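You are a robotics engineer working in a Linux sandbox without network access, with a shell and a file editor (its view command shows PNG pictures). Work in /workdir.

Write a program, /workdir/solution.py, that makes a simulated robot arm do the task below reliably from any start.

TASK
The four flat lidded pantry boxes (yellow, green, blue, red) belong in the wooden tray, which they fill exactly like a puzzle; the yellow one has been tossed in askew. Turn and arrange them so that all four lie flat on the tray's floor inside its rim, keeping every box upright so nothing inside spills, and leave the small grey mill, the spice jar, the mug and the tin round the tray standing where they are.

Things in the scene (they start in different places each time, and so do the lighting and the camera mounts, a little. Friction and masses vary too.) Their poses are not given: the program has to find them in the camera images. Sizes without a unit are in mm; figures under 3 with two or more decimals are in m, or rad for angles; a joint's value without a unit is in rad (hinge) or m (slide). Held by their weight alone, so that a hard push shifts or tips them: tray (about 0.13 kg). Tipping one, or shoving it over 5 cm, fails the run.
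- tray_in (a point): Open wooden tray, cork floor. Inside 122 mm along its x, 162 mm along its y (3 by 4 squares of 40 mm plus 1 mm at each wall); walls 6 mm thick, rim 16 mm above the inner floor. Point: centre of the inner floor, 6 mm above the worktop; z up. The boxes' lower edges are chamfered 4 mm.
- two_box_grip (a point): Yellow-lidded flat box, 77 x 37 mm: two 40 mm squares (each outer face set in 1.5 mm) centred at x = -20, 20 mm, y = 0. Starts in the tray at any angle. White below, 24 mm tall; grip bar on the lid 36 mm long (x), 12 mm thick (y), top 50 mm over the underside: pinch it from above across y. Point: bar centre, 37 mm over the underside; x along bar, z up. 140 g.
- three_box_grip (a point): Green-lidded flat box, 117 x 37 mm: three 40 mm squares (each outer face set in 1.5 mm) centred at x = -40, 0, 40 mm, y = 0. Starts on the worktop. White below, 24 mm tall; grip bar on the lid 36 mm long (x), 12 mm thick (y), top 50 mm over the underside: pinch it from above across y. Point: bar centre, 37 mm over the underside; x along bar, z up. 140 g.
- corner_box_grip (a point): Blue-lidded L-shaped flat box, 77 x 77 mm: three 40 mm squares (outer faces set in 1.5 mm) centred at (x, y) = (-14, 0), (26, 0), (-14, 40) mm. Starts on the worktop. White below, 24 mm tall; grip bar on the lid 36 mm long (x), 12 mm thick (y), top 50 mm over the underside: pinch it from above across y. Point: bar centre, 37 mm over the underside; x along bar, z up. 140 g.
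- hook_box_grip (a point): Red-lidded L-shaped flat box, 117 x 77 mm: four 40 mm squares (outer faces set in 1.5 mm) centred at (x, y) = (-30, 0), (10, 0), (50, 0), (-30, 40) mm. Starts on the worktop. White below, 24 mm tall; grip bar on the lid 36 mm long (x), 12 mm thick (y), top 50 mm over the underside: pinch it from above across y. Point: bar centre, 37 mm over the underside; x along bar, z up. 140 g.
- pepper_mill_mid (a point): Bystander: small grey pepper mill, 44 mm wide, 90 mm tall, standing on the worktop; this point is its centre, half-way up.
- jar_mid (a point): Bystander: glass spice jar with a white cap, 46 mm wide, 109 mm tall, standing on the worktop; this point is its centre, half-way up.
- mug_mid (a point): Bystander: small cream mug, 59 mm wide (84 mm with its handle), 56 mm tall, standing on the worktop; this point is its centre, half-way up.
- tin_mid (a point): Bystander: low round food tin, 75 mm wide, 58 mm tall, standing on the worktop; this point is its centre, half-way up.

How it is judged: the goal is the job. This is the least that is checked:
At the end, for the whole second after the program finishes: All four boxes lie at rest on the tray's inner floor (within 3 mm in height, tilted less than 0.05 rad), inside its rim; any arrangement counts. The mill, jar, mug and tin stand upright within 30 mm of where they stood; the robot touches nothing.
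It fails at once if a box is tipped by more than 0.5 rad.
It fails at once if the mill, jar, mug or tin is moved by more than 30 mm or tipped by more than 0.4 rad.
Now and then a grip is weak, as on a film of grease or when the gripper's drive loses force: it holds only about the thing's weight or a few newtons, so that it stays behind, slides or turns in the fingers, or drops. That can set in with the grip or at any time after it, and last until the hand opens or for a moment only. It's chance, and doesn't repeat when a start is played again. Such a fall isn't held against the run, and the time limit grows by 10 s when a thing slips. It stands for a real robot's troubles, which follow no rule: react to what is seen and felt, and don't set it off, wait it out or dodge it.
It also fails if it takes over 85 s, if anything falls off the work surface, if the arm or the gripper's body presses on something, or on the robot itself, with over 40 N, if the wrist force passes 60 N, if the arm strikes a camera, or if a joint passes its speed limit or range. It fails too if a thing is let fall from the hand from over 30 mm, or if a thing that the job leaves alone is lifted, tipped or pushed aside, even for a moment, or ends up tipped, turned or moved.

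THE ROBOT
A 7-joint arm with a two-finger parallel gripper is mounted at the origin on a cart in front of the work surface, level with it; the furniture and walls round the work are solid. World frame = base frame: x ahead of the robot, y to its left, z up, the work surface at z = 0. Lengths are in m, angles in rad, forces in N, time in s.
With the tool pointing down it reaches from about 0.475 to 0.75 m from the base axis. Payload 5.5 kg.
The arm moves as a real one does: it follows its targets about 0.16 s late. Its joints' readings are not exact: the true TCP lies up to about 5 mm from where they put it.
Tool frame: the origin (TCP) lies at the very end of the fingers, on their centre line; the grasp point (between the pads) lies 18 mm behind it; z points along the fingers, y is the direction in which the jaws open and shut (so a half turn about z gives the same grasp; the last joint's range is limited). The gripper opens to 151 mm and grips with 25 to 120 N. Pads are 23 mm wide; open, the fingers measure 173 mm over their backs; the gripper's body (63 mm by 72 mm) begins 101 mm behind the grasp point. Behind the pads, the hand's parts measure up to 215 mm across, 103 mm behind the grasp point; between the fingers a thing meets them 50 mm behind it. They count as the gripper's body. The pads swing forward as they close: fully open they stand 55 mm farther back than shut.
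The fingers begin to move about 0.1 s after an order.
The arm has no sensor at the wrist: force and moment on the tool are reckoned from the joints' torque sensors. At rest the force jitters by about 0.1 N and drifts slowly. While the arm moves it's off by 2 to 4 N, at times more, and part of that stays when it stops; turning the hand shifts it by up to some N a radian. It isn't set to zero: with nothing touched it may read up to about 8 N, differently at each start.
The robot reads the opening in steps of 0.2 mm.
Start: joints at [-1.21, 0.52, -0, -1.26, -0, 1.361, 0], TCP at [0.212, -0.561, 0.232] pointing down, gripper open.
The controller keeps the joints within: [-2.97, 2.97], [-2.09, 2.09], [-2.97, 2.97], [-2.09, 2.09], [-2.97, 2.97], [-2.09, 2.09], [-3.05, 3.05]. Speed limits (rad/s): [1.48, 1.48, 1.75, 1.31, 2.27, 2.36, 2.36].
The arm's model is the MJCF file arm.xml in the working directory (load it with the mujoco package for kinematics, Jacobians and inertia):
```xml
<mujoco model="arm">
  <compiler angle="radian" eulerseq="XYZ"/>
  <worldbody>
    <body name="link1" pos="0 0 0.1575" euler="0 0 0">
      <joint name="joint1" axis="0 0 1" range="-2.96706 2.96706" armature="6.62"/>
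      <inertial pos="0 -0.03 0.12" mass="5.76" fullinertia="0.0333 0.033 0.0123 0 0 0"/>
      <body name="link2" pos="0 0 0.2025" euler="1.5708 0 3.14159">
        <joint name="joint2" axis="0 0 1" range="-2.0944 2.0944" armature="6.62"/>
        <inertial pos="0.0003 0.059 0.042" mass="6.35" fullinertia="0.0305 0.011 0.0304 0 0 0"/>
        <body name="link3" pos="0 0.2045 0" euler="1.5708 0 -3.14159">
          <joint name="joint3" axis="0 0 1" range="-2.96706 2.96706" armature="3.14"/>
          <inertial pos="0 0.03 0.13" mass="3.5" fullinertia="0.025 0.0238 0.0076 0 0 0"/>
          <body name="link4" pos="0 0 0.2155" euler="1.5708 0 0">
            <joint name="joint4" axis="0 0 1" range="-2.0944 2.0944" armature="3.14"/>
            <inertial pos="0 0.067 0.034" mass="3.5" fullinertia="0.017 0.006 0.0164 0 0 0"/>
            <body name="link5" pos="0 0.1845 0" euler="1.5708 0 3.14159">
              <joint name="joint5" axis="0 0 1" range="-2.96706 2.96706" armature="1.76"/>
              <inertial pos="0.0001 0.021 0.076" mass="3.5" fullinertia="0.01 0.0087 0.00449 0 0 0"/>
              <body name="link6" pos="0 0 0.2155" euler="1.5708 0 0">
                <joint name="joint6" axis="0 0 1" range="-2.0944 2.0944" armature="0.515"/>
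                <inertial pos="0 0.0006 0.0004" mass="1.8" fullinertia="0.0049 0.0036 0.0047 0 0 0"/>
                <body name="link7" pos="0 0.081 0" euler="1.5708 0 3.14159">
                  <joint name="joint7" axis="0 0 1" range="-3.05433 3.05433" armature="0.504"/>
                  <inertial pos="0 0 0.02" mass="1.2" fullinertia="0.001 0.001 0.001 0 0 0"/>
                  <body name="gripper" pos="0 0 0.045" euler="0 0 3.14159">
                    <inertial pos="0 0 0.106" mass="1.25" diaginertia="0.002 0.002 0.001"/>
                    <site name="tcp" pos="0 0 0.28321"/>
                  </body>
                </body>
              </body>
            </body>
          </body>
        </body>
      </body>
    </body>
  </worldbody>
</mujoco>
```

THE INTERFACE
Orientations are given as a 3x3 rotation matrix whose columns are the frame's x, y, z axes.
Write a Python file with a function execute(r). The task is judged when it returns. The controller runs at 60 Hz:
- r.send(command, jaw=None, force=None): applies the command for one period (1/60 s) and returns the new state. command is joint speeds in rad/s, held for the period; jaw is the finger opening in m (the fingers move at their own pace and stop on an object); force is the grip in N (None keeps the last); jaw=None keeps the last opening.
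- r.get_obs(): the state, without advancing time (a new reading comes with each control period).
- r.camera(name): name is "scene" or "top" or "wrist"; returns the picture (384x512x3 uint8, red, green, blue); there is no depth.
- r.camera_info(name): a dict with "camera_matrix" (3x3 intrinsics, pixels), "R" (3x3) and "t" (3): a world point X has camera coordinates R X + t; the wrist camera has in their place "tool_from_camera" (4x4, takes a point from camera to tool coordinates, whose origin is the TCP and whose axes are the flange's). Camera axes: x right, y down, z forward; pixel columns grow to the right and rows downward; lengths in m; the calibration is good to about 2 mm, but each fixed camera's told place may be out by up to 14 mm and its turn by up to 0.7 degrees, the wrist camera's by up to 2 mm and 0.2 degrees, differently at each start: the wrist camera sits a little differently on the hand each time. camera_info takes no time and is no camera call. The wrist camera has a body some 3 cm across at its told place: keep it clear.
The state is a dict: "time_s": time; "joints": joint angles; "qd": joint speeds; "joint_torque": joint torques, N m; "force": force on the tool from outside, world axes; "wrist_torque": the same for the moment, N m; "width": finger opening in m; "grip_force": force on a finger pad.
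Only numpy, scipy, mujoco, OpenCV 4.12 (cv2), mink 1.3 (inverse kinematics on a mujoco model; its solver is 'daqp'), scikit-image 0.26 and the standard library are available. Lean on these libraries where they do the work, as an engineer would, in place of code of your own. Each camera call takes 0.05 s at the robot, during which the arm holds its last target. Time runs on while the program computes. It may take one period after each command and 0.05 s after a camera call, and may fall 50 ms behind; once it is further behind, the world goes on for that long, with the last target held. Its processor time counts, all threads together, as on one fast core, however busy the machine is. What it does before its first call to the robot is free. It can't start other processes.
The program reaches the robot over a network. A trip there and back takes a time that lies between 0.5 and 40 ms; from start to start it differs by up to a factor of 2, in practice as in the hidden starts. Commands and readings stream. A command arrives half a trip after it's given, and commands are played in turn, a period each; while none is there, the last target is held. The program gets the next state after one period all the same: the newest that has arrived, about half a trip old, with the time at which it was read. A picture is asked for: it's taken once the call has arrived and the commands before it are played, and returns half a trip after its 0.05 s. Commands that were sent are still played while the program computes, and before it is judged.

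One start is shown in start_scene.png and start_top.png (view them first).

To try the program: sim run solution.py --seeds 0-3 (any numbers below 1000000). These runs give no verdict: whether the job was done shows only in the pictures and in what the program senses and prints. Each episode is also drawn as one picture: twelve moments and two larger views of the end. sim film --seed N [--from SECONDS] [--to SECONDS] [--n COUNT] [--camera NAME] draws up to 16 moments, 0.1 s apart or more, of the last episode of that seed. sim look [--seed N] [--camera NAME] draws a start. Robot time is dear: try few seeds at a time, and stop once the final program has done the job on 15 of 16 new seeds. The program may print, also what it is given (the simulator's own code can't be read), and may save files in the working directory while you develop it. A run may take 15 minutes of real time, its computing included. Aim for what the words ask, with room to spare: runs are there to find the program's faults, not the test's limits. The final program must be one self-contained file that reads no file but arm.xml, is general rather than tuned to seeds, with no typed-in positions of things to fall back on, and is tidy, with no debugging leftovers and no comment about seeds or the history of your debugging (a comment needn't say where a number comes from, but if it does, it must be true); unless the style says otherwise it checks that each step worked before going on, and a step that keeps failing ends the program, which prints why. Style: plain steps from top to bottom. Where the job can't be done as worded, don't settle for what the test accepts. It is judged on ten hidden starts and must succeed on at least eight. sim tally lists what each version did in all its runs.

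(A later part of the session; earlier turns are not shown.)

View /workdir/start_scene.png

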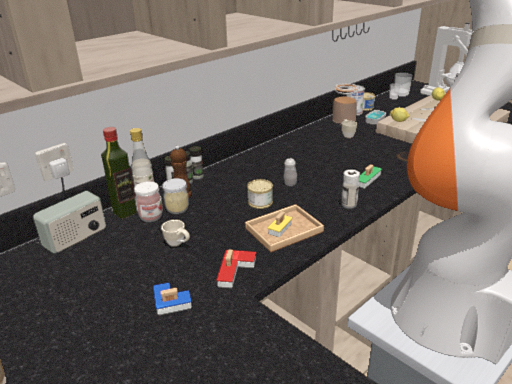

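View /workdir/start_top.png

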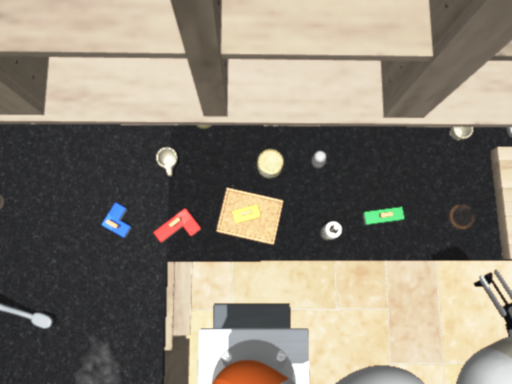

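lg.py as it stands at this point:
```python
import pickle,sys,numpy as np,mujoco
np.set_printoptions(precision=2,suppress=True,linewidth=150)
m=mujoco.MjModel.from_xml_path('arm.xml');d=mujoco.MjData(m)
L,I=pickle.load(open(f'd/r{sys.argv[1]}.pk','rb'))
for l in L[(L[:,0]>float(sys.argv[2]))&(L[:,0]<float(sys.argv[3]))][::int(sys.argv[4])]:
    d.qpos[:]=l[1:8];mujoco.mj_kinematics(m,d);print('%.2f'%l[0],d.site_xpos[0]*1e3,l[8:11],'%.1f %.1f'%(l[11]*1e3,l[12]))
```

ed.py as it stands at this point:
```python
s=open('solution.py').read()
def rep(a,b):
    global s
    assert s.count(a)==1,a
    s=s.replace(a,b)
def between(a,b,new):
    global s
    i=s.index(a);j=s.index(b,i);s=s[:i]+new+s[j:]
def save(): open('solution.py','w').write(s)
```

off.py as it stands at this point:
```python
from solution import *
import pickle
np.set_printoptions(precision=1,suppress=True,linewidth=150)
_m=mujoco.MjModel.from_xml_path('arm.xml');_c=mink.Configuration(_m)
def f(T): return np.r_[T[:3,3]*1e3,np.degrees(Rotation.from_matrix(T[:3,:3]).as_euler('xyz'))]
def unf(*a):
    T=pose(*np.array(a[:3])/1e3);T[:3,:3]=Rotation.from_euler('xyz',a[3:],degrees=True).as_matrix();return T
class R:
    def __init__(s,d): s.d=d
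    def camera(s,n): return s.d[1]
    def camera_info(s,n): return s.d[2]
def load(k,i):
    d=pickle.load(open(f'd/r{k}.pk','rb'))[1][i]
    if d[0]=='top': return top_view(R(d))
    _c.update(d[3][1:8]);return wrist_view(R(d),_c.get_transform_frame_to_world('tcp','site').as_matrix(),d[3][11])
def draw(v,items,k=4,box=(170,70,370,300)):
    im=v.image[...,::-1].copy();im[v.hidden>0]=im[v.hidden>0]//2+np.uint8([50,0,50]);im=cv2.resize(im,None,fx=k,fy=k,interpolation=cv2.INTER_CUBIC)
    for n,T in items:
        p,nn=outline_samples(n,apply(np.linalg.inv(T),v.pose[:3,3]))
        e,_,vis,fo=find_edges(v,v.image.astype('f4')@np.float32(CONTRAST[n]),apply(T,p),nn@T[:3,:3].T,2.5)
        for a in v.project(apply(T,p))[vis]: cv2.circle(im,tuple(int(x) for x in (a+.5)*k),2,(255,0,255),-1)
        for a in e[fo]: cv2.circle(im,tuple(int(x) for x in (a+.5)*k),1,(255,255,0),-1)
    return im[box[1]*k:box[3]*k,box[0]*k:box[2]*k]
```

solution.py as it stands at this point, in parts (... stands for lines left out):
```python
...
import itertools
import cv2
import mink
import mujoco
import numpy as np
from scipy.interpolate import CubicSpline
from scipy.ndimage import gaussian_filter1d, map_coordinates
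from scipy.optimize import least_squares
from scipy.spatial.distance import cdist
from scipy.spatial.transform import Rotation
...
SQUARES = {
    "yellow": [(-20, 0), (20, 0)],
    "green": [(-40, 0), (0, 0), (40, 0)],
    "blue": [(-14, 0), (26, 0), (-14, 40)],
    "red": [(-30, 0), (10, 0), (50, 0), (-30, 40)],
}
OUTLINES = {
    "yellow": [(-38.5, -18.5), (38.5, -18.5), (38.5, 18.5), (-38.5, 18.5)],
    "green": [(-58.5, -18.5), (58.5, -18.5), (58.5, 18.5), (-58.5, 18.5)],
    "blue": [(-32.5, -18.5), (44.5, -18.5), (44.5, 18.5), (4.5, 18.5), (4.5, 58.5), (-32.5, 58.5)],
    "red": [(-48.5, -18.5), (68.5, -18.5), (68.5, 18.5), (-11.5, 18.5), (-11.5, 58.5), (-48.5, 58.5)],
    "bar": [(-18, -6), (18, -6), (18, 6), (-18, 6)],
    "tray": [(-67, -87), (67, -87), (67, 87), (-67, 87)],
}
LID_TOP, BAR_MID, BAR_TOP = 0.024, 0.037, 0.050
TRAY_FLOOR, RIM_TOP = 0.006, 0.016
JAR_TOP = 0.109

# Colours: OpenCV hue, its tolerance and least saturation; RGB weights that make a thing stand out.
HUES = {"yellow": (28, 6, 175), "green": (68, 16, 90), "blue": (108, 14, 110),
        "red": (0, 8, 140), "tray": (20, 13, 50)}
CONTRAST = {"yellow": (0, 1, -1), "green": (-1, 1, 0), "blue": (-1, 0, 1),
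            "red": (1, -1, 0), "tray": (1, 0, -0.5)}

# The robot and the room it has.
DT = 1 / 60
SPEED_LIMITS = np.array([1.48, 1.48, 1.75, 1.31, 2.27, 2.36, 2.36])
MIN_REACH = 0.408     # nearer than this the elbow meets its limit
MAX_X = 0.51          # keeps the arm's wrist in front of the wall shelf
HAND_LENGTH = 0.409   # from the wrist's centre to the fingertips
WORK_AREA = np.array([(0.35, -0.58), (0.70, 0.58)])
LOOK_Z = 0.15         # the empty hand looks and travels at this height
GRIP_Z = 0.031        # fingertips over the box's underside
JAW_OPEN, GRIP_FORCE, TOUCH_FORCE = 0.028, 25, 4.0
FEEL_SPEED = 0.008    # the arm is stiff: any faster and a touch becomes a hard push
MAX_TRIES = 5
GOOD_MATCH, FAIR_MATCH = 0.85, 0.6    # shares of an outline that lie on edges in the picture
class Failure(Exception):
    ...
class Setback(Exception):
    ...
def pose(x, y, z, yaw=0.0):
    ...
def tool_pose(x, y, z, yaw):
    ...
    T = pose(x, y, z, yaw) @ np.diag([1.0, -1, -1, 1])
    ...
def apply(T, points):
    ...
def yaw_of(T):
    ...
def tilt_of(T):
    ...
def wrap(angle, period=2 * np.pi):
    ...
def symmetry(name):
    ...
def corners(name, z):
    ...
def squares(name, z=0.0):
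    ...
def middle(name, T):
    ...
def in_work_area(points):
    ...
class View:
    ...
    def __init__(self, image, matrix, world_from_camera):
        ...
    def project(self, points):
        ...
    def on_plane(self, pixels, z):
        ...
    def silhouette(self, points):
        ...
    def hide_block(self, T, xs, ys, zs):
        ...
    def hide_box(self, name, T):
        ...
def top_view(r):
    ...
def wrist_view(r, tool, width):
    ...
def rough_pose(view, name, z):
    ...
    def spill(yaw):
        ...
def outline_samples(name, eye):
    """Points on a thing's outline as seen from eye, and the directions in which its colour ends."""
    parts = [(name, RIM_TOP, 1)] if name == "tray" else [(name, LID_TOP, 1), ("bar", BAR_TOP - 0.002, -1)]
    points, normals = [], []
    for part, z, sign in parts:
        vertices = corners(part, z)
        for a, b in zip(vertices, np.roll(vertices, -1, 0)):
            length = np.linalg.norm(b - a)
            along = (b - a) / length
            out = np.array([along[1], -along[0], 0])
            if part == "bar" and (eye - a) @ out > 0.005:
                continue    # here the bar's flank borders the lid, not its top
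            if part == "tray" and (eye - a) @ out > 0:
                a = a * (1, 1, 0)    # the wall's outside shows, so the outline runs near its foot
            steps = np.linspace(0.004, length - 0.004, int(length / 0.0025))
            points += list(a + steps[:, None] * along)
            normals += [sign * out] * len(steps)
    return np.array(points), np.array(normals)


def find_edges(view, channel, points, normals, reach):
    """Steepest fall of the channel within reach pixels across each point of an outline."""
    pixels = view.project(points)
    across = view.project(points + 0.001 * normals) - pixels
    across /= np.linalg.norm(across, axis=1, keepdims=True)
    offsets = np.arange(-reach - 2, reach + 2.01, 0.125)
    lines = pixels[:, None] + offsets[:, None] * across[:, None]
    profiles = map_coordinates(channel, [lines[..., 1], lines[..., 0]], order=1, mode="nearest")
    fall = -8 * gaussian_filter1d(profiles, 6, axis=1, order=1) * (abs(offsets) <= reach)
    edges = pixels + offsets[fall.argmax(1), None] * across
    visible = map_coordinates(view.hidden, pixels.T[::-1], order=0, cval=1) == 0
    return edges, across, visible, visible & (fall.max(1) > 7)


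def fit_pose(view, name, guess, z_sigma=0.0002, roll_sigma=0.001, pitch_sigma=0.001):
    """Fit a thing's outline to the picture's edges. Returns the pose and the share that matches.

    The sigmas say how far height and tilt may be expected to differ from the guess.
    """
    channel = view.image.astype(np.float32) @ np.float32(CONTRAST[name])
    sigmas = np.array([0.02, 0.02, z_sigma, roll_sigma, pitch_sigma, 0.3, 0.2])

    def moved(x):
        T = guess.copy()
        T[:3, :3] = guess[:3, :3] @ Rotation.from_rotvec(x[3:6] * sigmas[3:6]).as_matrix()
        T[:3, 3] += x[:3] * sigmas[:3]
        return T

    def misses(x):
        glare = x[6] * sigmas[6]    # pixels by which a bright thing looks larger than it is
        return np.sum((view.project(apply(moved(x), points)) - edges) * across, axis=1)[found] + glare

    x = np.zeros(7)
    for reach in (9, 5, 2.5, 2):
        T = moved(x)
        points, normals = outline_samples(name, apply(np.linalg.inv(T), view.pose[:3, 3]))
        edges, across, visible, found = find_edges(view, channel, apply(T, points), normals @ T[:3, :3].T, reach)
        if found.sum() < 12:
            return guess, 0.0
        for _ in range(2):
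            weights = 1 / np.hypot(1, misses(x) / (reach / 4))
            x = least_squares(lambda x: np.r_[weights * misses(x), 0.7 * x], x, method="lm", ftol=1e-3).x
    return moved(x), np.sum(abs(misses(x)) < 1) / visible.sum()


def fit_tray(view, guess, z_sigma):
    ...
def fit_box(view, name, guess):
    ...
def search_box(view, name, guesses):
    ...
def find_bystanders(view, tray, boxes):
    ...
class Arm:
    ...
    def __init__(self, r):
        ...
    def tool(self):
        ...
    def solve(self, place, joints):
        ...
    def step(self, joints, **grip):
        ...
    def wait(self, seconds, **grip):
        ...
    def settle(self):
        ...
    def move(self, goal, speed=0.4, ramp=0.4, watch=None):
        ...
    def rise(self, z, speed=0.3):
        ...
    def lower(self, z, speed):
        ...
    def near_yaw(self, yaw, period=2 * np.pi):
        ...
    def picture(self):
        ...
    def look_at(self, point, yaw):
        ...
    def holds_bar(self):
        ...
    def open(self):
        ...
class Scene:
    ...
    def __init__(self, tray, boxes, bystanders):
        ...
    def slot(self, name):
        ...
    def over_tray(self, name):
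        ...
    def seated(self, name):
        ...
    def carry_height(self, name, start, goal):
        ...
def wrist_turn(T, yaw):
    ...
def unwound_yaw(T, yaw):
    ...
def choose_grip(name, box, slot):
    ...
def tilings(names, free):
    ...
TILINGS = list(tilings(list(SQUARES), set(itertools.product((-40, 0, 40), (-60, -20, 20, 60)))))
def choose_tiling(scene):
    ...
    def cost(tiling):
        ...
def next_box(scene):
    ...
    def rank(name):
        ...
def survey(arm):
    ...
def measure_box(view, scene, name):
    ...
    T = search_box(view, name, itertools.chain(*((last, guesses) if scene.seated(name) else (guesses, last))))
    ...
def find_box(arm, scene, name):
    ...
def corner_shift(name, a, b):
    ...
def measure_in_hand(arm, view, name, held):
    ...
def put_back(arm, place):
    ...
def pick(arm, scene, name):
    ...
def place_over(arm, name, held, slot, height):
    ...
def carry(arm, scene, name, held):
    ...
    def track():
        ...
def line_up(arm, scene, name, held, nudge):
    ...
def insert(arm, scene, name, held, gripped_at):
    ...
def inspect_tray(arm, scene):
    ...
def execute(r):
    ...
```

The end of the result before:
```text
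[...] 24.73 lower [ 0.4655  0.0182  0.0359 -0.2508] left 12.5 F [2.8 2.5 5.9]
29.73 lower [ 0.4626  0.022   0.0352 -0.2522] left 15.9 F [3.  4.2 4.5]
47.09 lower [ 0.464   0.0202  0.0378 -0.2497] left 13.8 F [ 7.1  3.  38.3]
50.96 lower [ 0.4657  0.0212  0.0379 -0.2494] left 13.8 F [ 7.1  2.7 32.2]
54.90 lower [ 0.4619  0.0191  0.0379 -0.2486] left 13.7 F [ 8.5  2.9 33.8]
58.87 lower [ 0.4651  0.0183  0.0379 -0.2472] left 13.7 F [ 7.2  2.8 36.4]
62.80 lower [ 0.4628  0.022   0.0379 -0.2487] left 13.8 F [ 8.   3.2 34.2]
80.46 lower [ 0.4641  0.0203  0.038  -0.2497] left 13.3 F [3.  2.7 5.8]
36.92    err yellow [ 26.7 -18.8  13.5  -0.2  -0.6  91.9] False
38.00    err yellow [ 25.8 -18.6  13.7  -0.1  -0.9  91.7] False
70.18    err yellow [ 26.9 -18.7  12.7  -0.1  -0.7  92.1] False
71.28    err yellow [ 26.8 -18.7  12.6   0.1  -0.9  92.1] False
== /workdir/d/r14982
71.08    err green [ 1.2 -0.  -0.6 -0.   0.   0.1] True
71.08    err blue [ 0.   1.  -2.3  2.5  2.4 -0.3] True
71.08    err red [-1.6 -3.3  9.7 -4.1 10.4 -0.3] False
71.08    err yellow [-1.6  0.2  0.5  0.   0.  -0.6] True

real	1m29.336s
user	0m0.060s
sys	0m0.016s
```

```bash
cd /workdir; head -42 d/r5416.txt; echo; head -40 d/r18967.txt; echo; awk '$1>49' d/r14982.txt | grep -v '(0.01, 0.1)'; python3 lg.py 14982 6.7 7.8 3;  python3 -c "
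from off import *
o=[np.hstack([load(k,i).image[...,::-1] for i in (0,1,2,3)]) for k in (5416,18967)]
cv2.imwrite('m.png',np.vstack(o))"
```

View /workdir/m.png

```text
2.74   fit 1 tray (0.005,) [445.7 -25.2   9.7   0.    0.    2.8] 0.72
2.74   fit 1 tray (0.005,) [439.8 -21.   -9.3   0.   -0.    2.8] 0.96
2.74   fit 1 yellow (0.0007,) [435.4 -18.2  -8.3   0.   -0.  -91.2] 0.67
2.74   fit 1 yellow (0.015, 0.15, 0.15) [437.4 -18.4   8.3   1.    0.3 -91.2] 1.0
4.81   fit 2 yellow (0.0007,) [436.8 -13.7  -8.3  -0.    0.  -91. ] 0.63
4.81   fit 2 yellow (0.015, 0.15, 0.15) [437.5 -15.8   7.9   0.8  -0.7 -91.1] 1.0
6.94 lower [ 0.437  -0.0153  0.0391 -1.5895] left 0.0 F [3.2 2.7 2.6]
7.34   fit 3 yellow () [436.1 -16.8   8.   -0.   -0.7 -91.2] 1.0
7.34   fit 3 yellow (0.01, 0.1) [436.2 -17.    9.4  -0.   -0.2 -91.1] 1.0
7.34   fit 3 yellow (0.01, 0.1) [436.1 -17.    9.3  -0.   -0.2 -91. ] 1.0
7.34 held yellow [  1.5  -0.9 -31.5   0.   -0.7  -0.1] 0.010575 25
7.98   fit 4 yellow () [436.2 -16.9  24.9   0.   -0.7 -90.9] 1.0
7.98   fit 4 yellow (0.01, 0.1) [436.2 -17.2  26.3   0.   -0.6 -90.9] 1.0
7.98   fit 4 yellow (0.01, 0.1) [436.2 -17.2  26.1   0.   -0.6 -90.9] 1.0
7.98 held yellow [  1.6  -0.9 -31.5  -0.   -0.7   0.1] 0.01035 25
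9.15   fit 5 yellow () [479.7 -19.3  27.1  -0.   -0.7 -87.1] 1.0
9.15   fit 5 yellow (0.01, 0.1) [479.7 -19.7  28.2  -0.   -0.8 -87. ] 1.0
9.15   fit 5 yellow (0.01, 0.1) [479.7 -19.7  28.1  -0.   -0.8 -87. ] 1.0
9.15 held yellow [  1.6  -0.8 -31.5  -0.   -0.7   0.1] 0.01035 25
9.15   fit 5 tray () [437.6 -14.9  -9.5  -0.   -0.    2.7] 0.67
9.93   fit 6 yellow () [477.5 -13.2  20.1  -0.   -0.7 -87.3] 1.0
9.93   fit 6 yellow (0.01, 0.1) [477.5 -13.5  21.4  -0.   -0.4 -87.2] 1.0
9.93   fit 6 yellow (0.01, 0.1) [477.5 -13.4  21.2  -0.   -0.4 -87.2] 1.0
9.93 held yellow [  1.6  -0.9 -31.4   0.   -0.7   0.1] 0.01035 25
9.93   fit 6 tray () [437.6 -15.4  -9.6  -0.    0.    2.6] 0.71
10.41   fit 7 yellow () [477.5 -13.5  19.9  -0.   -0.7 -87.3] 1.0
10.41   fit 7 yellow (0.01, 0.1) [477.5 -13.7  21.2  -0.   -0.3 -87.2] 1.0
10.41   fit 7 yellow (0.01, 0.1) [477.5 -13.7  21.1  -0.   -0.2 -87.2] 1.0
10.41 held yellow [  1.6  -0.9 -31.4   0.   -0.7   0.1] 0.01035 25
10.41   fit 7 tray () [437.4 -15.3  -9.8  -0.    0.    2.6] 0.7
12.32 lower [ 0.4783 -0.0121  0.0411 -1.5265] left 18.0 F [ 5.4  1.4 31.6]
13.10   fit 8 yellow () [477.5 -13.7  19.8  -0.   -0.7 -87.4] 1.0
13.10   fit 8 yellow (0.01, 0.1) [477.5 -13.8  21.1  -0.   -0.2 -87.3] 1.0
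13.10   fit 8 yellow (0.01, 0.1) [477.5 -13.8  21.   -0.   -0.2 -87.2] 1.0
13.10 held yellow [  1.6  -0.9 -31.4   0.   -0.7   0.1] 0.01035 25
13.10   fit 8 tray () [437.3 -15.3 -10.   -0.1   0.    2.7] 0.71
13.72   fit 9 yellow () [478.7 -14.9  19.5  -0.   -0.7 -87.2] 1.0
13.72   fit 9 yellow (0.01, 0.1) [478.7 -15.1  20.7  -0.   -0.4 -87.2] 1.0
13.72   fit 9 yellow (0.01, 0.1) [478.7 -15.1  20.6  -0.   -0.4 -87.1] 1.0
13.72 held yellow [  1.6  -0.9 -31.3   0.   -0.7   0.2] 0.01035 25
13.72   fit 9 tray () [437.  -15.2 -10.2  -0.1   0.    2.7] 0.74
15.57 lower [ 0.4797 -0.0133  0.041  -1.5252] left 18.4 F [ 5.6  3.4 33.1]

2.86   fit 1 tray (0.005,) [471.3   3.5   7.3  -0.   -0.  -14.6] 0.66
2.86   fit 1 tray (0.005,) [453.3   8.2   7.3  -0.   -0.  -14.6] 0.39
2.86   fit 1 tray (0.005,) [472.9  -2.5 -11.3   0.   -0.  -14.4] 0.96
2.86   fit 1 yellow (0.0007,) [479.5  -3.4 -10.2  -0.    0.   77. ] 0.67
2.86   fit 1 yellow (0.015, 0.15, 0.15) [480.2  -2.9   4.9  -0.   -0.3  77. ] 1.0
4.92   fit 2 yellow (0.0007,) [482.7  -6.1 -10.3   0.    0.   77.1] 0.83
4.92   fit 2 yellow (0.015, 0.15, 0.15) [482.7  -4.2   4.9  -0.7  -0.5  77.1] 1.0
7.05 lower [ 0.4822 -0.0044  0.0361  1.3459] left 0.0 F [2.8 2.6 3.5]
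7.45   fit 3 yellow () [483.2  -4.2   5.    0.   -0.5  77. ] 1.0
7.45   fit 3 yellow (0.01, 0.1) [483.2  -3.9   6.6   0.   -0.2  77.1] 0.98
7.45   fit 3 yellow (0.01, 0.1) [483.2  -3.9   6.6   0.   -0.1  77. ] 0.98
7.45 held yellow [  0.4  -0.8 -31.4   0.   -0.5  -0.2] 0.0108 25
8.05   fit 4 yellow () [483.2  -4.2  23.   -0.   -0.5  76.8] 1.0
8.05   fit 4 yellow (0.01, 0.1) [483.2  -3.9  24.6  -0.   -0.2  77. ] 1.0
8.05   fit 4 yellow (0.01, 0.1) [483.2  -4.   24.4  -0.   -0.1  77. ] 1.0
8.05 held yellow [  0.4  -0.8 -31.4   0.   -0.5  -0.3] 0.010575 25
10.03   fit 5 yellow () [458.5  21.7  25.1  -0.   -0.5 -14.3] 1.0
10.03   fit 5 yellow (0.01, 0.1) [458.6  21.7  26.9  -0.    0.2 -14.1] 1.0
10.03   fit 5 yellow (0.01, 0.1) [458.6  21.7  26.8  -0.    0.3 -14.2] 1.0
10.03 held yellow [  0.3  -0.9 -31.4   0.   -0.5  -0. ] 0.010575 25
10.03   fit 5 tray () [478.2  -5.3 -10.9  -0.   -0.  -14.5] 0.98
10.78   fit 6 yellow () [463.7  19.1  18.6  -0.   -0.5 -14.5] 1.0
10.78   fit 6 yellow (0.01, 0.1) [463.8  19.   20.3  -0.    0.3 -14.4] 1.0
10.78   fit 6 yellow (0.01, 0.1) [463.8  19.   20.2  -0.    0.3 -14.4] 1.0
10.78 held yellow [  0.3  -0.9 -31.3   0.   -0.5  -0.1] 0.010575 25
10.78   fit 6 tray () [477.8  -5.3 -10.5  -0.   -0.  -14.5] 0.97
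12.93 lower [ 0.4638  0.02    0.0377 -0.2522] left 15.5 F [2.9 2.5 5.1]
13.75   fit 7 yellow () [463.7  19.2  18.4   0.   -0.5 -14.8] 0.93
13.75   fit 7 yellow (0.01, 0.1) [464.   19.1  20.9   0.    0.2 -14.6] 1.0
13.75   fit 7 yellow (0.01, 0.1) [463.9  19.1  20.7   0.    0.3 -14.6] 1.0
13.75 held yellow [  0.1  -0.8 -31.3   0.   -0.5  -0.3] 0.010575 25
13.75   fit 7 tray () [477.9  -5.3 -10.1  -0.   -0.  -14.5] 0.97
14.38   fit 8 yellow () [465.3  20.1  19.2   0.   -0.5 -14.3] 0.93
14.38   fit 8 yellow (0.01, 0.1) [465.6  20.   21.5   0.    0.1 -14.2] 1.0
14.38   fit 8 yellow (0.01, 0.1) [465.6  20.   21.3   0.    0.1 -14.2] 1.0
14.38 held yellow [  0.1  -0.9 -31.2   0.   -0.5  -0.1] 0.010575 25
14.38   fit 8 tray () [477.8  -5.2  -9.8  -0.1  -0.1 -14.5] 0.97
16.68 lower [ 0.4655  0.021   0.0371 -0.2467] left 14.4 F [3.3 3.4 5.6]
17.52   fit 9 yellow () [465.1  20.1  19.2   0.   -0.5 -14.3] 0.77
17.52   fit 9 yellow (0.01, 0.1) [465.4  20.1  21.8   0.    0.3 -14.2] 1.0

49.88   fit 23 tray (0.0001,) [476.7  19.    7.2  -0.   -0.   -7.6] 0.99
49.88   fit 23 blue (0.0007,) [432.8 -10.1   7.2   0.   -0.  -97.7] 0.88
49.88   fit 23 blue (0.015, 0.15, 0.15) [433.1  -9.7   5.7   0.8   1.5 -97.9] 0.88
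49.88   fit 23 red (0.0007,) [488.1  37.8   6.3   0.    0.1 172.2] 1.0
49.88   fit 23 red (0.015, 0.15, 0.15) [488.3  38.    6.1  -0.4   0.5 172.3] 1.0
49.88   fit 23 yellow (0.0007,) [487.1 -43.    7.4  -0.   -0.   -8.2] 1.0
49.88   fit 23 yellow (0.015, 0.15, 0.15) [487.3 -42.3   9.3   0.3  -0.7  -8. ] 1.0
49.88 tray [476.7  19.    7.2  -0.   -0.   -7.6]
49.88    err blue [ 0.7  0.3  0.1  0.   0.  -0.1] True
49.88    err red [ 1.3 -0.1 -0.8 -0.   0.  -0.1] True
49.88    err yellow [-1.6 -0.1  0.2  0.   0.  -0.6] True
52.50   fit 24 green (0.0007,) [ 479.  -407.4    2.4    0.     0.    84.2] 1.0
52.50   fit 24 green (0.015, 0.15, 0.15) [ 479.  -407.7    5.2    0.1    0.5   84.2] 1.0
54.70 lower [ 0.479  -0.4074  0.0334 -1.6719] left 0.0 F [2.6 2.7 4.3]
55.10   fit 25 green () [ 477.5 -408.4    2.4   -0.     0.    84.2] 0.94
55.10 held green [   1.    -1.5  -31.4   -0.    -0.  -180. ] 0.01035 26
56.09   fit 26 green () [ 475.1 -413.    69.4   -0.     0.    84.3] 0.46
56.09 held green None 0.0 0
57.90   fit 27 green (0.0007,) [ 477.3 -407.5    2.    -0.     0.    84.2] 1.0
57.90   fit 27 green (0.015, 0.15, 0.15) [ 477.7 -407.9    3.2   -1.     1.1   84.3] 1.0
60.04 lower [ 0.4773 -0.4075  0.033  -1.6713] left 0.0 F [3.1 3.5 2.7]
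60.44   fit 28 green () [ 475.9 -408.3    2.    -0.     0.    84.2] 0.95
60.44 held green [  0.8  -1.5 -31.4  -0.   -0.  179.9] 0.010575 26
61.38   fit 29 green () [ 475.9 -408.3   69.4   -0.     0.    84.2] 0.94
61.38 held green [  0.8  -1.5 -31.4  -0.    0.  180. ] 0.01035 25
63.98   fit 30 green () [484.8  78.5  72.4   0.   -0.  172.4] 0.94
63.98 held green [  0.9  -1.3 -31.4  -0.   -0.  180. ] 0.01035 25
63.98   fit 30 tray () [474.2  18.2   7.1  -0.   -0.   -7.5] 0.99
65.02   fit 31 green () [482.   77.6  36.2   0.   -0.  172.3] 0.94
65.02 held green [  0.9  -1.3 -31.4  -0.   -0.  179.9] 0.01035 25
65.02   fit 31 tray () [474.4  18.1   7.1  -0.   -0.   -7.6] 0.99
68.86 lower [ 0.4813  0.0791  0.0395 -0.1312] left 0.0 F [4.1 2.4 3.9]
71.08   fit 32 tray (0.0001,) [474.9  17.7   7.1  -0.   -0.   -7.6] 1.0
71.08   fit 32 green (0.0007,) [481.7  77.3   6.4   0.    0.  172.5] 1.0
71.08   fit 32 green (0.015, 0.15, 0.15) [481.8  77.4   4.5   0.6   1.  172.4] 1.0
71.08   fit 32 blue (0.0007,) [431.  -11.4   7.3   0.   -0.  -97.6] 0.9
71.08   fit 32 blue (0.015, 0.15, 0.15) [431.7 -10.9   4.8   2.5   2.3 -97.9] 1.0
71.08   fit 32 red (0.0007,) [485.9  37.6   6.6   0.    0.1 171.6] 0.7
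71.08   fit 32 red (0.015, 0.15, 0.15) [489.5  39.3  16.8  -4.1  10.4 172.1] 0.95
71.08   fit 32 yellow (0.0007,) [485.2 -44.    7.7  -0.   -0.   -8.2] 1.0
71.08   fit 32 yellow (0.015, 0.15, 0.15) [485.1 -43.6   7.7   0.7   0.4  -8.3] 1.0
71.08 tray [474.9  17.7   7.1  -0.   -0.   -7.6]
71.08    err green [ 1.2 -0.  -0.6 -0.   0.   0.1] True
71.08    err blue [ 0.   1.  -2.3  2.5  2.4 -0.3] True
71.08    err red [-1.6 -3.3  9.7 -4.1 10.4 -0.3] False
71.08    err yellow [-1.6  0.2  0.5  0.   0.  -0.6] True
72.05   fit 33 red (0.0007,) [485.6  37.1   7.2  -0.    0.  171.7] 0.74
72.05   fit 33 red (0.015, 0.15, 0.15) [489.7  40.   17.6  -4.9  10.6 172.5] 0.89
76.99 lower [ 0.4826  0.0377  0.0499 -0.1313] left 0.0 F [2.7 4.1 3.2]
77.39   fit 34 red () [493.9  38.1  17.4   0.   10.6 172.7] 0.67
77.39 held red [   7.8    1.5  -34.1    0.1    5.6 -179.3] 0.009899999999999999 25
78.34   fit 35 red () [490.4  36.5  76.3   0.1   5.6 173.7] 0.62
78.34 held red [   5.    -0.6  -39.7    0.1    2.2 -179.1] 0.009675 25
82.58 lower [ 0.4826  0.0377  0.0499 -0.1313] left 0.0 F [2.8 3.5 4.6]
6.72 [466.82  15.55  38.27] [ 0.71 -7.12 -0.56] 22.9 0.0
6.77 [466.84  15.55  38.  ] [ 0.82 -6.88  0.17] 15.1 0.0
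6.82 [466.94  15.51  38.02] [-1.11 -7.03 16.2 ] 10.6 25.0
6.87 [466.94  15.52  38.01] [-2.06 -7.57 15.27] 10.6 24.8
6.92 [466.95  15.52  38.  ] [-2.31 -7.53 16.14] 10.6 24.9
7.09 [466.94  15.55  37.72] [ 0.24 -7.21 -0.52] 11.7 4.8
7.14 [466.93  15.54  37.7 ] [ 0.44 -7.34 -0.14] 11.7 3.8
7.19 [466.91  15.54  37.7 ] [ 0.63 -7.29 -0.5 ] 11.7 3.6
7.24 [466.86  15.53  37.84] [ 0.02 -7.37 -1.12] 11.7 3.6
7.29 [466.82  15.53  38.52] [-0.38 -7.31 -2.59] 11.7 3.5
7.34 [466.75  15.53  40.27] [-0.49 -6.82 -2.34] 11.7 3.3
7.39 [466.71  15.53  43.48] [ 0.42 -6.86 -3.72] 11.7 3.1
7.44 [466.73  15.53  48.11] [-1.64 -5.39 -1.78] 11.7 2.7
7.49 [466.79  15.56  53.67] [ 0.35 -4.63 -0.97] 11.7 2.3
7.54 [466.9   15.57  59.41] [-0.98 -5.27 -0.17] 10.1 0.0
7.59 [467.04  15.56  64.49] [-0.92 -6.4  -0.18] 0.7 0.0
7.64 [467.1   15.56  68.35] [-0.07 -5.   -0.54] 0.0 0.0
7.69 [467.1   15.55  70.89] [-1.21 -6.67  0.31] 0.0 0.0
```

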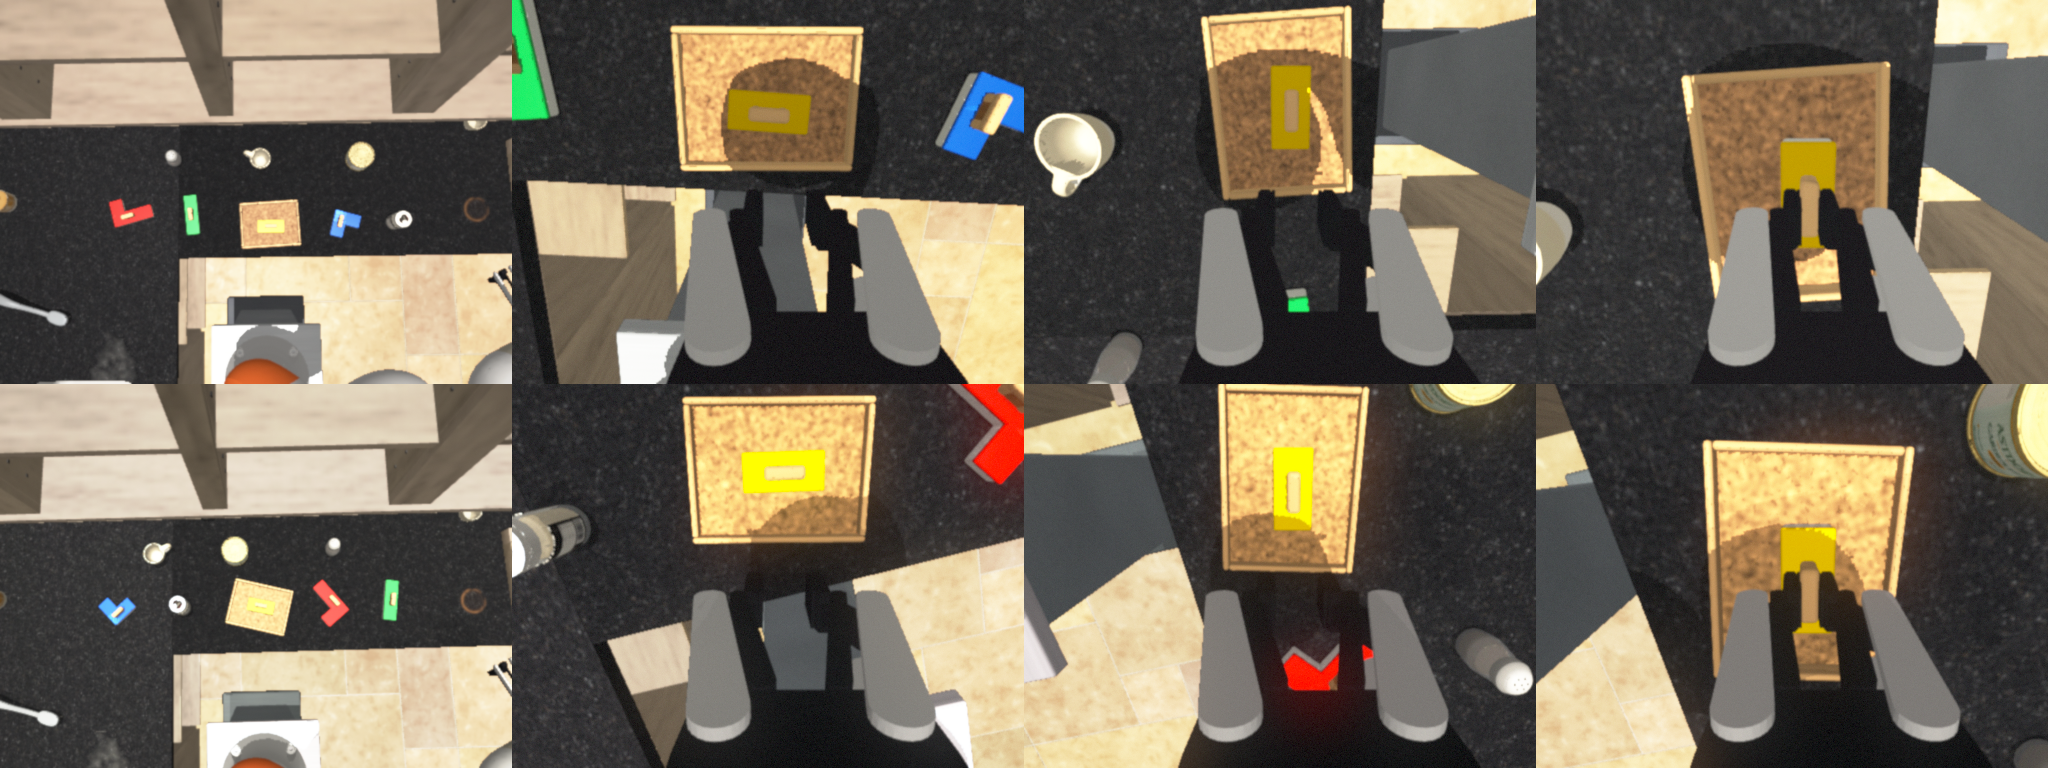

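```bash
cd /workdir; python3 -c "
from off import *
o=[draw(load(14982,32),[('red',unf(485.9,37.6,6.6,0,0,171.6)),('blue',unf(431,-11.4,7.3,0,0,-97.6))],5,(160,10,380,200)),draw(load(14982,33),[('red',unf(485.6,37.1,7.2,0,0,171.7))],5,(170,10,380,200))]
cv2.imwrite('m.png',np.hstack(o))
v=load(14982,32);print(v.image[100,215:300:2].T)"; python3 lg.py 14982 54.9 56.1 4;  grep -E 'held|lower|fit . tray' d/r14982.txt | head -20
```

View /workdir/m.png

```text
[[ 55  59  58  42 118 180 233 238 236 238 237 212 210 226 224 219 206 182 169 213 233 237 237 237 223 188 196 101  90  96  96  92  97  93  98  94
   93  88  92  95  92  93  94]
 [198 199 195 161 109  93  47  50  43  47  47  87 161 181 177 171 161 141  84  39  45  47  46  44  41 117 143 121 203 212 212 210 209 208 212 212
  210 208 208 212 211 210 208]
 [ 96  94  93  72  70  57  35  40  27  36  27  55 102 112 109 106  99  88  55  27  34  35  34  34  29  68  85 205 255 255 255 255 255 255 255 255
  255 255 255 255 255 255 255]]
54.92 [ 479.01 -407.42   33.74] [ 0.66 -1.56  0.04] 15.1 1.1
54.98 [ 479.15 -407.57   33.87] [ 0.28 -0.83  6.34] 10.3 25.5
55.05 [ 479.15 -407.57   33.85] [-0.26 -0.47 10.57] 10.3 26.2
55.24 [ 479.05 -407.5    33.47] [ 1.43 -2.53  0.52] 11.7 6.5
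55.31 [ 479.04 -407.48   33.45] [ 1.36 -2.58  0.3 ] 11.7 6.1
55.38 [ 479.01 -407.45   33.51] [ 1.58 -2.53 -0.96] 11.7 5.9
55.44 [ 478.99 -407.4    34.23] [ 0.93 -2.32 -1.41] 11.7 5.8
55.51 [ 478.93 -407.33   36.83] [ 1.51 -2.97 -2.21] 11.7 5.4
55.58 [ 478.91 -407.32   42.04] [ 2.04 -2.24 -1.59] 11.7 4.6
55.64 [ 478.93 -407.37   49.41] [ 1.22 -3.06 -1.64] 11.7 3.7
55.71 [ 479.01 -407.44   58.03] [ 0.77 -3.28 -2.22] 2.9 0.0
55.77 [ 479.09 -407.5    67.25] [ 0.26 -2.98 -1.23] 0.0 0.0
55.84 [ 479.13 -407.53   76.71] [ 0.97 -2.96 -0.12] 0.0 0.0
55.91 [ 479.17 -407.57   85.84] [ 1.   -3.38  1.29] 0.0 0.0
55.98 [ 479.23 -407.62   93.49] [ 2.64 -3.27  0.73] -0.0 0.0
56.04 [ 479.25 -407.63   98.63] [ 2.16 -3.74 -0.78] -0.0 0.0
2.85   fit 1 tray (0.005,) [474.8  17.7   7.1  -0.    0.   -7.7] 1.0
6.55 lower [0.4669 0.0156 0.0377 0.6504] left 0.0 F [3.  4.7 4.1]
6.95 held yellow [  0.2  -1.4 -31.3   0.    0.   -0.2] 0.010575 25
7.71 held yellow None 0.0 0
9.58   fit 5 tray (0.0001,) [476.2  17.8   7.1  -0.    0.   -7.5] 1.0
12.59 lower [0.4678 0.0143 0.0376 0.6502] left 0.0 F [3.4 2.7 4.8]
12.99 held yellow [  0.2  -1.5 -31.4   0.    0.   -0.1] 0.010575 25
13.70 held yellow [  0.3  -1.4 -31.4   0.    0.   -0.2] 0.010575 25
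15.14 held yellow [  0.3  -1.4 -31.4   0.    0.    0.1] 0.010575 25
15.14   fit 9 tray () [474.7  17.6   7.1  -0.   -0.   -8.1] 0.72
15.92 held yellow [  0.3  -1.4 -31.4   0.    0.   -0. ] 0.010575 25
19.75 lower [ 0.486  -0.0431  0.0395 -0.1424] left 0.0 F [3.6 2.5 4.1]
25.51 lower [0.4357 0.2354 0.0329 0.3771] left 0.0 F [3.3 3.2 3.9]
25.91 held red [  0.6  -1.5 -31.4   0.    0.  180. ] 0.010575 25
26.91 held red [  0.6  -1.5 -31.5   0.    0.  179.9] 0.01035 25
28.56 held red [   0.6   -1.9  -31.4   -0.     0.  -179.7] 0.01035 25
29.58 held red [   0.6   -1.5  -31.5   -0.    -0.  -179.8] 0.01035 25
33.42 lower [ 0.4861  0.0384  0.0396 -0.1345] left 0.0 F [4.  2.5 3.1]
39.31 lower [ 0.455  -0.2265  0.0327 -0.9832] left 0.0 F [3.3 2.9 4.4]
39.71 held blue [   0.9   -1.5  -31.4   -0.    -0.  -179.9] 0.010575 25
```

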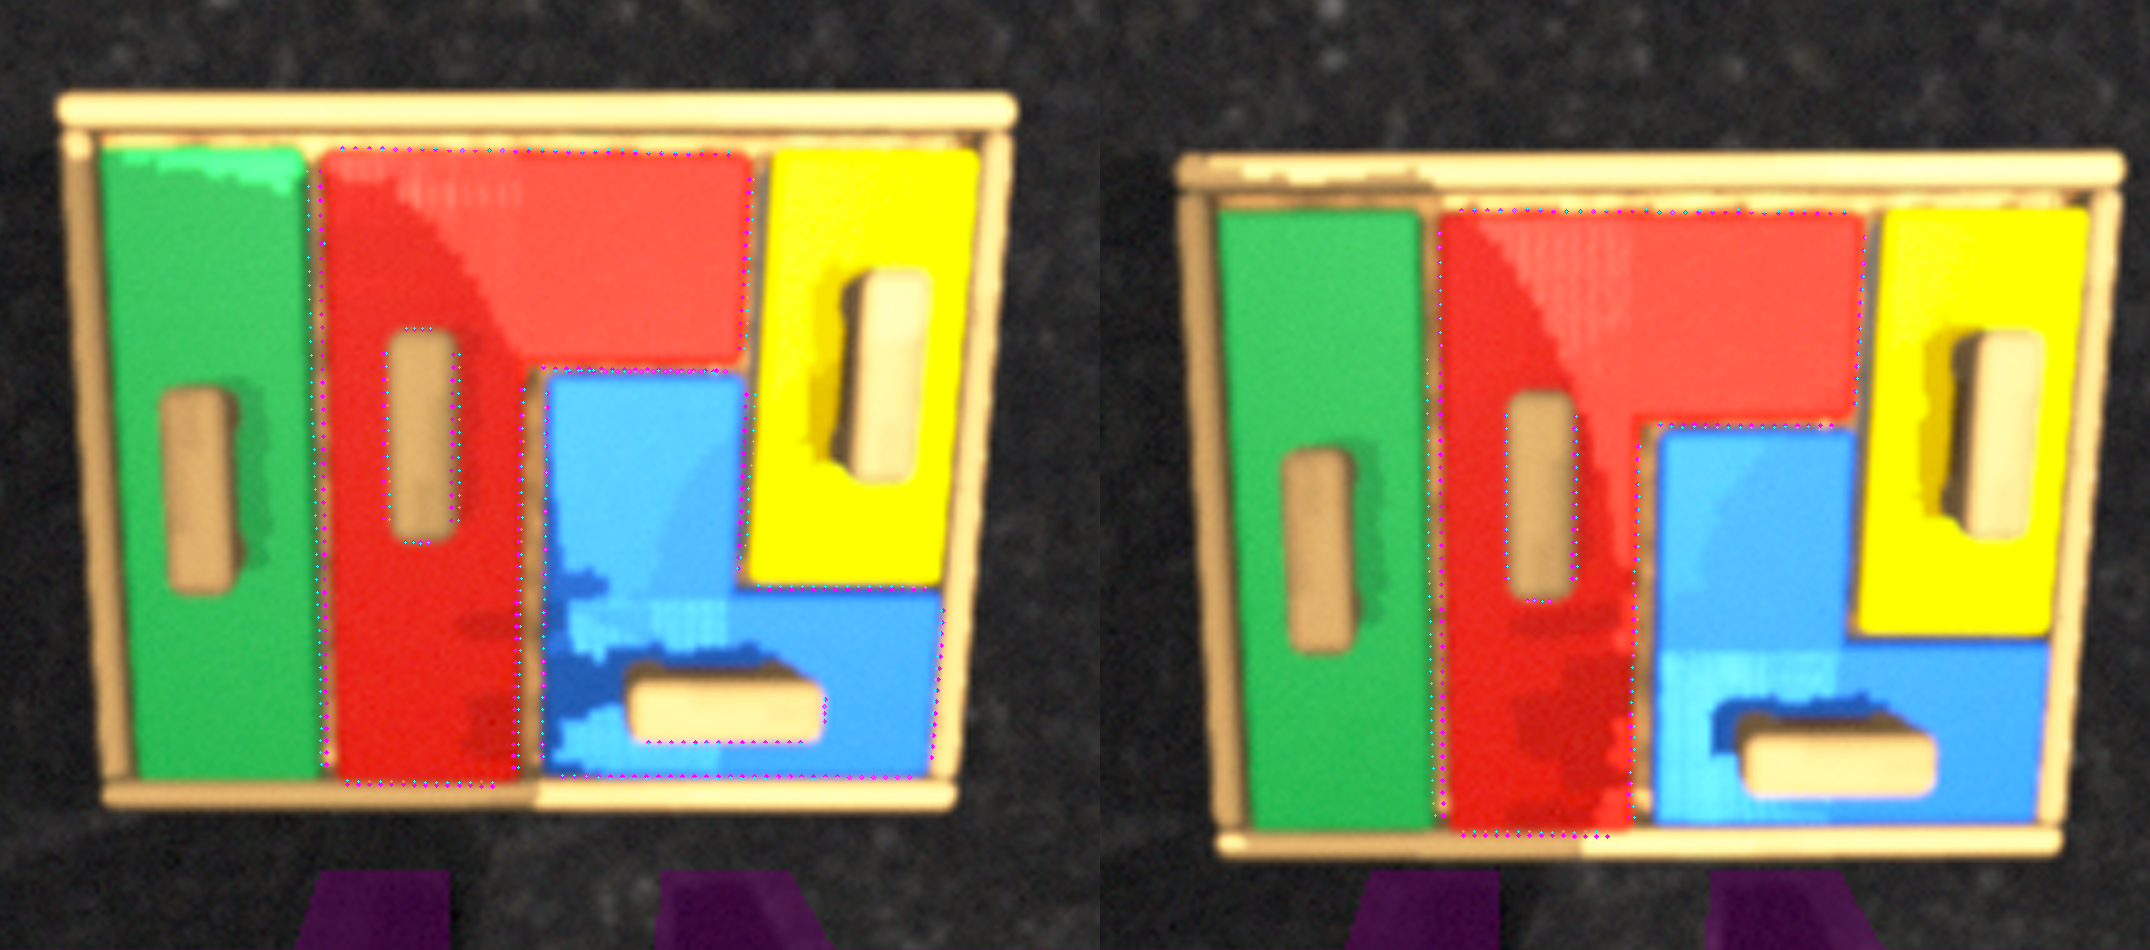

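```bash
cd /workdir; python3 - <<'E'
from ed import *
between("CONTRAST =","\n# The robot","")
rep("; RGB weights that make a thing stand out.",".")
rep("def find_edges(",'''def colour_channel(image, name):
    """High on the thing; level, as far as possible, on all that may lie beside it."""
    r, g, b = cv2.split(image.astype(np.float32))
    if name == "yellow":
        return np.maximum(np.minimum(r, g) - 1.4 * b, -20)
    if name == "green":
        return np.maximum(g - np.maximum(r, b), -40)
    if name == "blue":
        return np.maximum(b - r, -60)
    if name == "red":
        return np.maximum(r - g, 0)
    # Closing wipes out the dark inner walls; the power favours the bright rim over the outer wall.
    wood = cv2.morphologyEx(np.maximum(r, np.maximum(g, b)), cv2.MORPH_CLOSE, np.ones((KS, KS)))
    return 255 * (wood / 255) ** PW


def find_edges(''')
rep("view.image.astype(np.float32) @ np.float32(CONTRAST[name])","colour_channel(view.image, name)")
rep("a = a * (1, 1, 0)","a = a * (1, 1, ZF)")
save()
E
sed -i "s/v.image.astype('f4')@np.float32(CONTRAST\[n\])/colour_channel(v.image,n)/; s/^def load/import functools\n@functools.cache\ndef pk(k): return pickle.load(open(f'd\/r{k}.pk','rb'))\ndef load/; s/d=pickle.load.*\[1\]\[i\]/d=pk(k)[1][i]/" off.py
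cat >> off.py <<'E'
import re
def fits(k):
    return [(int(m[1]),m[2],m[3],unf(*map(float,m[4].split())),float(m[5])) for m in re.finditer(r'fit (\d+) (\w+) (\(.*?\)) \[(.*?)\] (\S+)',open(f'd/r{k}.txt').read())]
E
cat > e1.py <<'E'
from off import *
import solution as S
C=[]
for k in (20492,24566,14982):
    F=fits(k)
    for j,(i,n,a,T,m) in enumerate(F):
        if n=='tray' and a=='()':
            nx=next(x for x in F[j+1:] if x[1]=='tray')
            if nx[2]=='()': continue
            v=load(k,i);B={x[1]:x[3] for x in F[:j] if x[1]!='tray'}
            for b in B: v.hide_box(b,B[b])
            C.append((v,load(k,nx[0]),nx[3]))
for S.KS,S.PW,S.ZF in [(7,1,1),(7,2,1),(7,3,1),(7,2,.85),(5,2,.85),(9,2,.85),(7,.3,-.37)]:
    o=[]
    for v,w,g in C:
        U,p=fit_pose(w,'tray',g);T,m=fit_pose(v,'tray',pose(.002,-.002,0)@g)
        e=(T-U)[:3,3]*1e3;ax=v.pose[:3,0];o.append((e@np.cross([0,0,1],ax),e@ax,10*m,10*p,fit_pose(w,'tray',g,.005)[0][2,3]*1e3))
    print(S.KS,S.PW,S.ZF);print(np.array(o).T)
S.KS,S.PW,S.ZF=7,2,1
for k in (20492,24566,14982,5416,18967):
    v=load(k,1);g=rough_pose(v,'tray',.006);T,m=fit_pose(v,'tray',g,.005);print(f(g),f(T),m,f(fit_tray(v,rough_pose(load(k,0),'tray',.006),.005)))
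E
python3 e1.py
```

```text
7 1 1
[[ 0.2  1.8  0.5  1.1  0.1  2.3  0.7  1.   0.3  0.2 -0.1  0.1]
 [-0.2  0.6 -0.2 -0.4 -0.6 -0.2  0.2  0.7  0.4 -0.1  0.5 -0.3]
 [10.   8.9 10.  10.  10.   9.9 10.  10.   9.8  9.9 10.  10. ]
 [10.  10.  10.   7.8 10.  10.  10.  10.  10.  10.  10.  10. ]
 [ 8.5  8.3  8.3  8.4  8.2  8.1  8.3  8.3  6.7  6.7  7.4  7. ]]
7 2 1
[[ 0.1  1.4  0.4  1.   0.1  2.   0.7  1.   0.2  0.  -0.3 -0. ]
 [-0.2  0.6 -0.2 -0.4 -0.6 -0.2  0.2  0.6  0.4 -0.   0.6 -0.3]
 [10.   9.  10.  10.  10.   9.7 10.  10.   9.7 10.  10.  10. ]
 [10.  10.  10.   8.1  9.9 10.   9.9  9.9 10.  10.  10.  10. ]
 [ 7.8  7.6  7.2  7.4  7.3  7.   7.5  7.4  5.5  5.5  6.5  5.8]]
7 3 1
[[ 0.1  0.6  0.4  0.9  0.1  1.6  0.6  0.9  0.1 -0.1 -0.4 -0.1]
 [-0.2  0.7 -0.2 -0.4 -0.6 -0.2  0.2  0.6  0.4  0.   0.6 -0.2]
 [10.   9.1 10.  10.   9.9  9.6  9.9 10.   9.7 10.  10.  10. ]
 [10.  10.  10.   8.4  9.8 10.   9.9  9.9 10.  10.  10.  10. ]
 [ 7.3  7.2  6.5  6.7  6.8  6.3  6.9  6.9  4.8  4.8  5.6  5.1]]
7 2 0.85
[[ 0.1  1.1  0.4  1.   0.1  1.7  0.7  0.8  0.  -0.2 -0.3 -0.1]
 [-0.2  0.6 -0.2 -0.4 -0.6 -0.2  0.2  0.6  0.4 -0.   0.6 -0.3]
 [10.   9.8 10.  10.  10.   9.7 10.  10.   9.7 10.  10.  10. ]
 [10.  10.  10.   8.1  9.9 10.   9.9  9.9 10.  10.  10.  10. ]
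 [ 7.8  7.6  7.2  7.4  7.3  7.   7.5  7.4  5.5  5.5  6.5  5.8]]
5 2 0.85
[[ 0.1  1.1  0.4  1.1  0.1  1.7  0.7  0.8  0.  -0.2 -0.4 -0.1]
 [-0.2  0.6 -0.2 -0.4 -0.6 -0.2  0.2  0.6  0.4 -0.   0.6 -0.3]
 [10.   9.8 10.  10.  10.   9.7 10.  10.   9.7 10.  10.  10. ]
 [10.  10.  10.   7.6  9.9 10.   9.9  9.9 10.  10.  10.  10. ]
 [ 7.8  7.7  7.3  6.8  7.3  7.   7.5  7.5  5.5  5.5  6.6  5.8]]
9 2 0.85
[[ 0.1  1.1  0.4  1.   0.1  1.8  0.7  0.9  0.  -0.2  0.1 -0.1]
 [-0.2  0.6 -0.2 -0.4 -0.6 -0.2  0.2  0.6  0.4 -0.   0.5 -0.3]
 [10.   9.8 10.  10.   9.9  9.7 10.  10.   9.7 10.  10.  10. ]
 [10.  10.  10.   8.1  9.9 10.  10.   9.9 10.  10.  10.  10. ]
 [ 7.8  7.7  7.2  7.4  7.3  6.9  7.5  7.4  5.5  5.5  5.2  5.8]]
7 0.3 -0.37
[[ 0.2 -0.2  0.5  0.9  0.2  0.3  0.5  0.3  0.3 -0.6  0.  -0.7]
 [-0.2  0.4 -0.2 -0.4 -0.6 -0.3  0.2  0.6  0.4 -0.3  0.4 -0.4]
 [10.   9.9 10.  10.   9.9 10.  10.  10.   9.5  9.6 10.  10. ]
 [10.  10.  10.   7.7 10.  10.  10.  10.  10.  10.  10.  10. ]
 [ 9.   8.9  9.1  9.1  9.   9.2  9.1  9.2  7.8  7.8  8.   8.1]]
[454.2  20.5   6.    0.    0.   15.4] [461.   27.8   7.2  -0.    0.   15.3] 0.9795081967213115 [461.   27.8   7.2  -0.    0.   15.3]
[449.8 -11.8   6.    0.    0.  -14. ] [450.1 -11.9   7.3   0.    0.  -14.2] 1.0 [450.1 -11.9   7.3   0.    0.  -14.2]
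[474.5  17.7   6.    0.    0.   -7.5] [474.8  17.7   5.6  -0.    0.   -7.7] 1.0 [474.8  17.7   5.6  -0.    0.   -7.7]
[444.7 -16.    6.    0.    0.    2.9] [445.2 -15.9   7.9   0.   -0.    2.8] 1.0 [445.2 -15.9   7.9   0.   -0.    2.8]
[478.9   1.5   6.    0.    0.  -14.3] [479.3   1.3   6.    0.   -0.  -14.4] 1.0 [479.3   1.3   6.    0.   -0.  -14.4]
```

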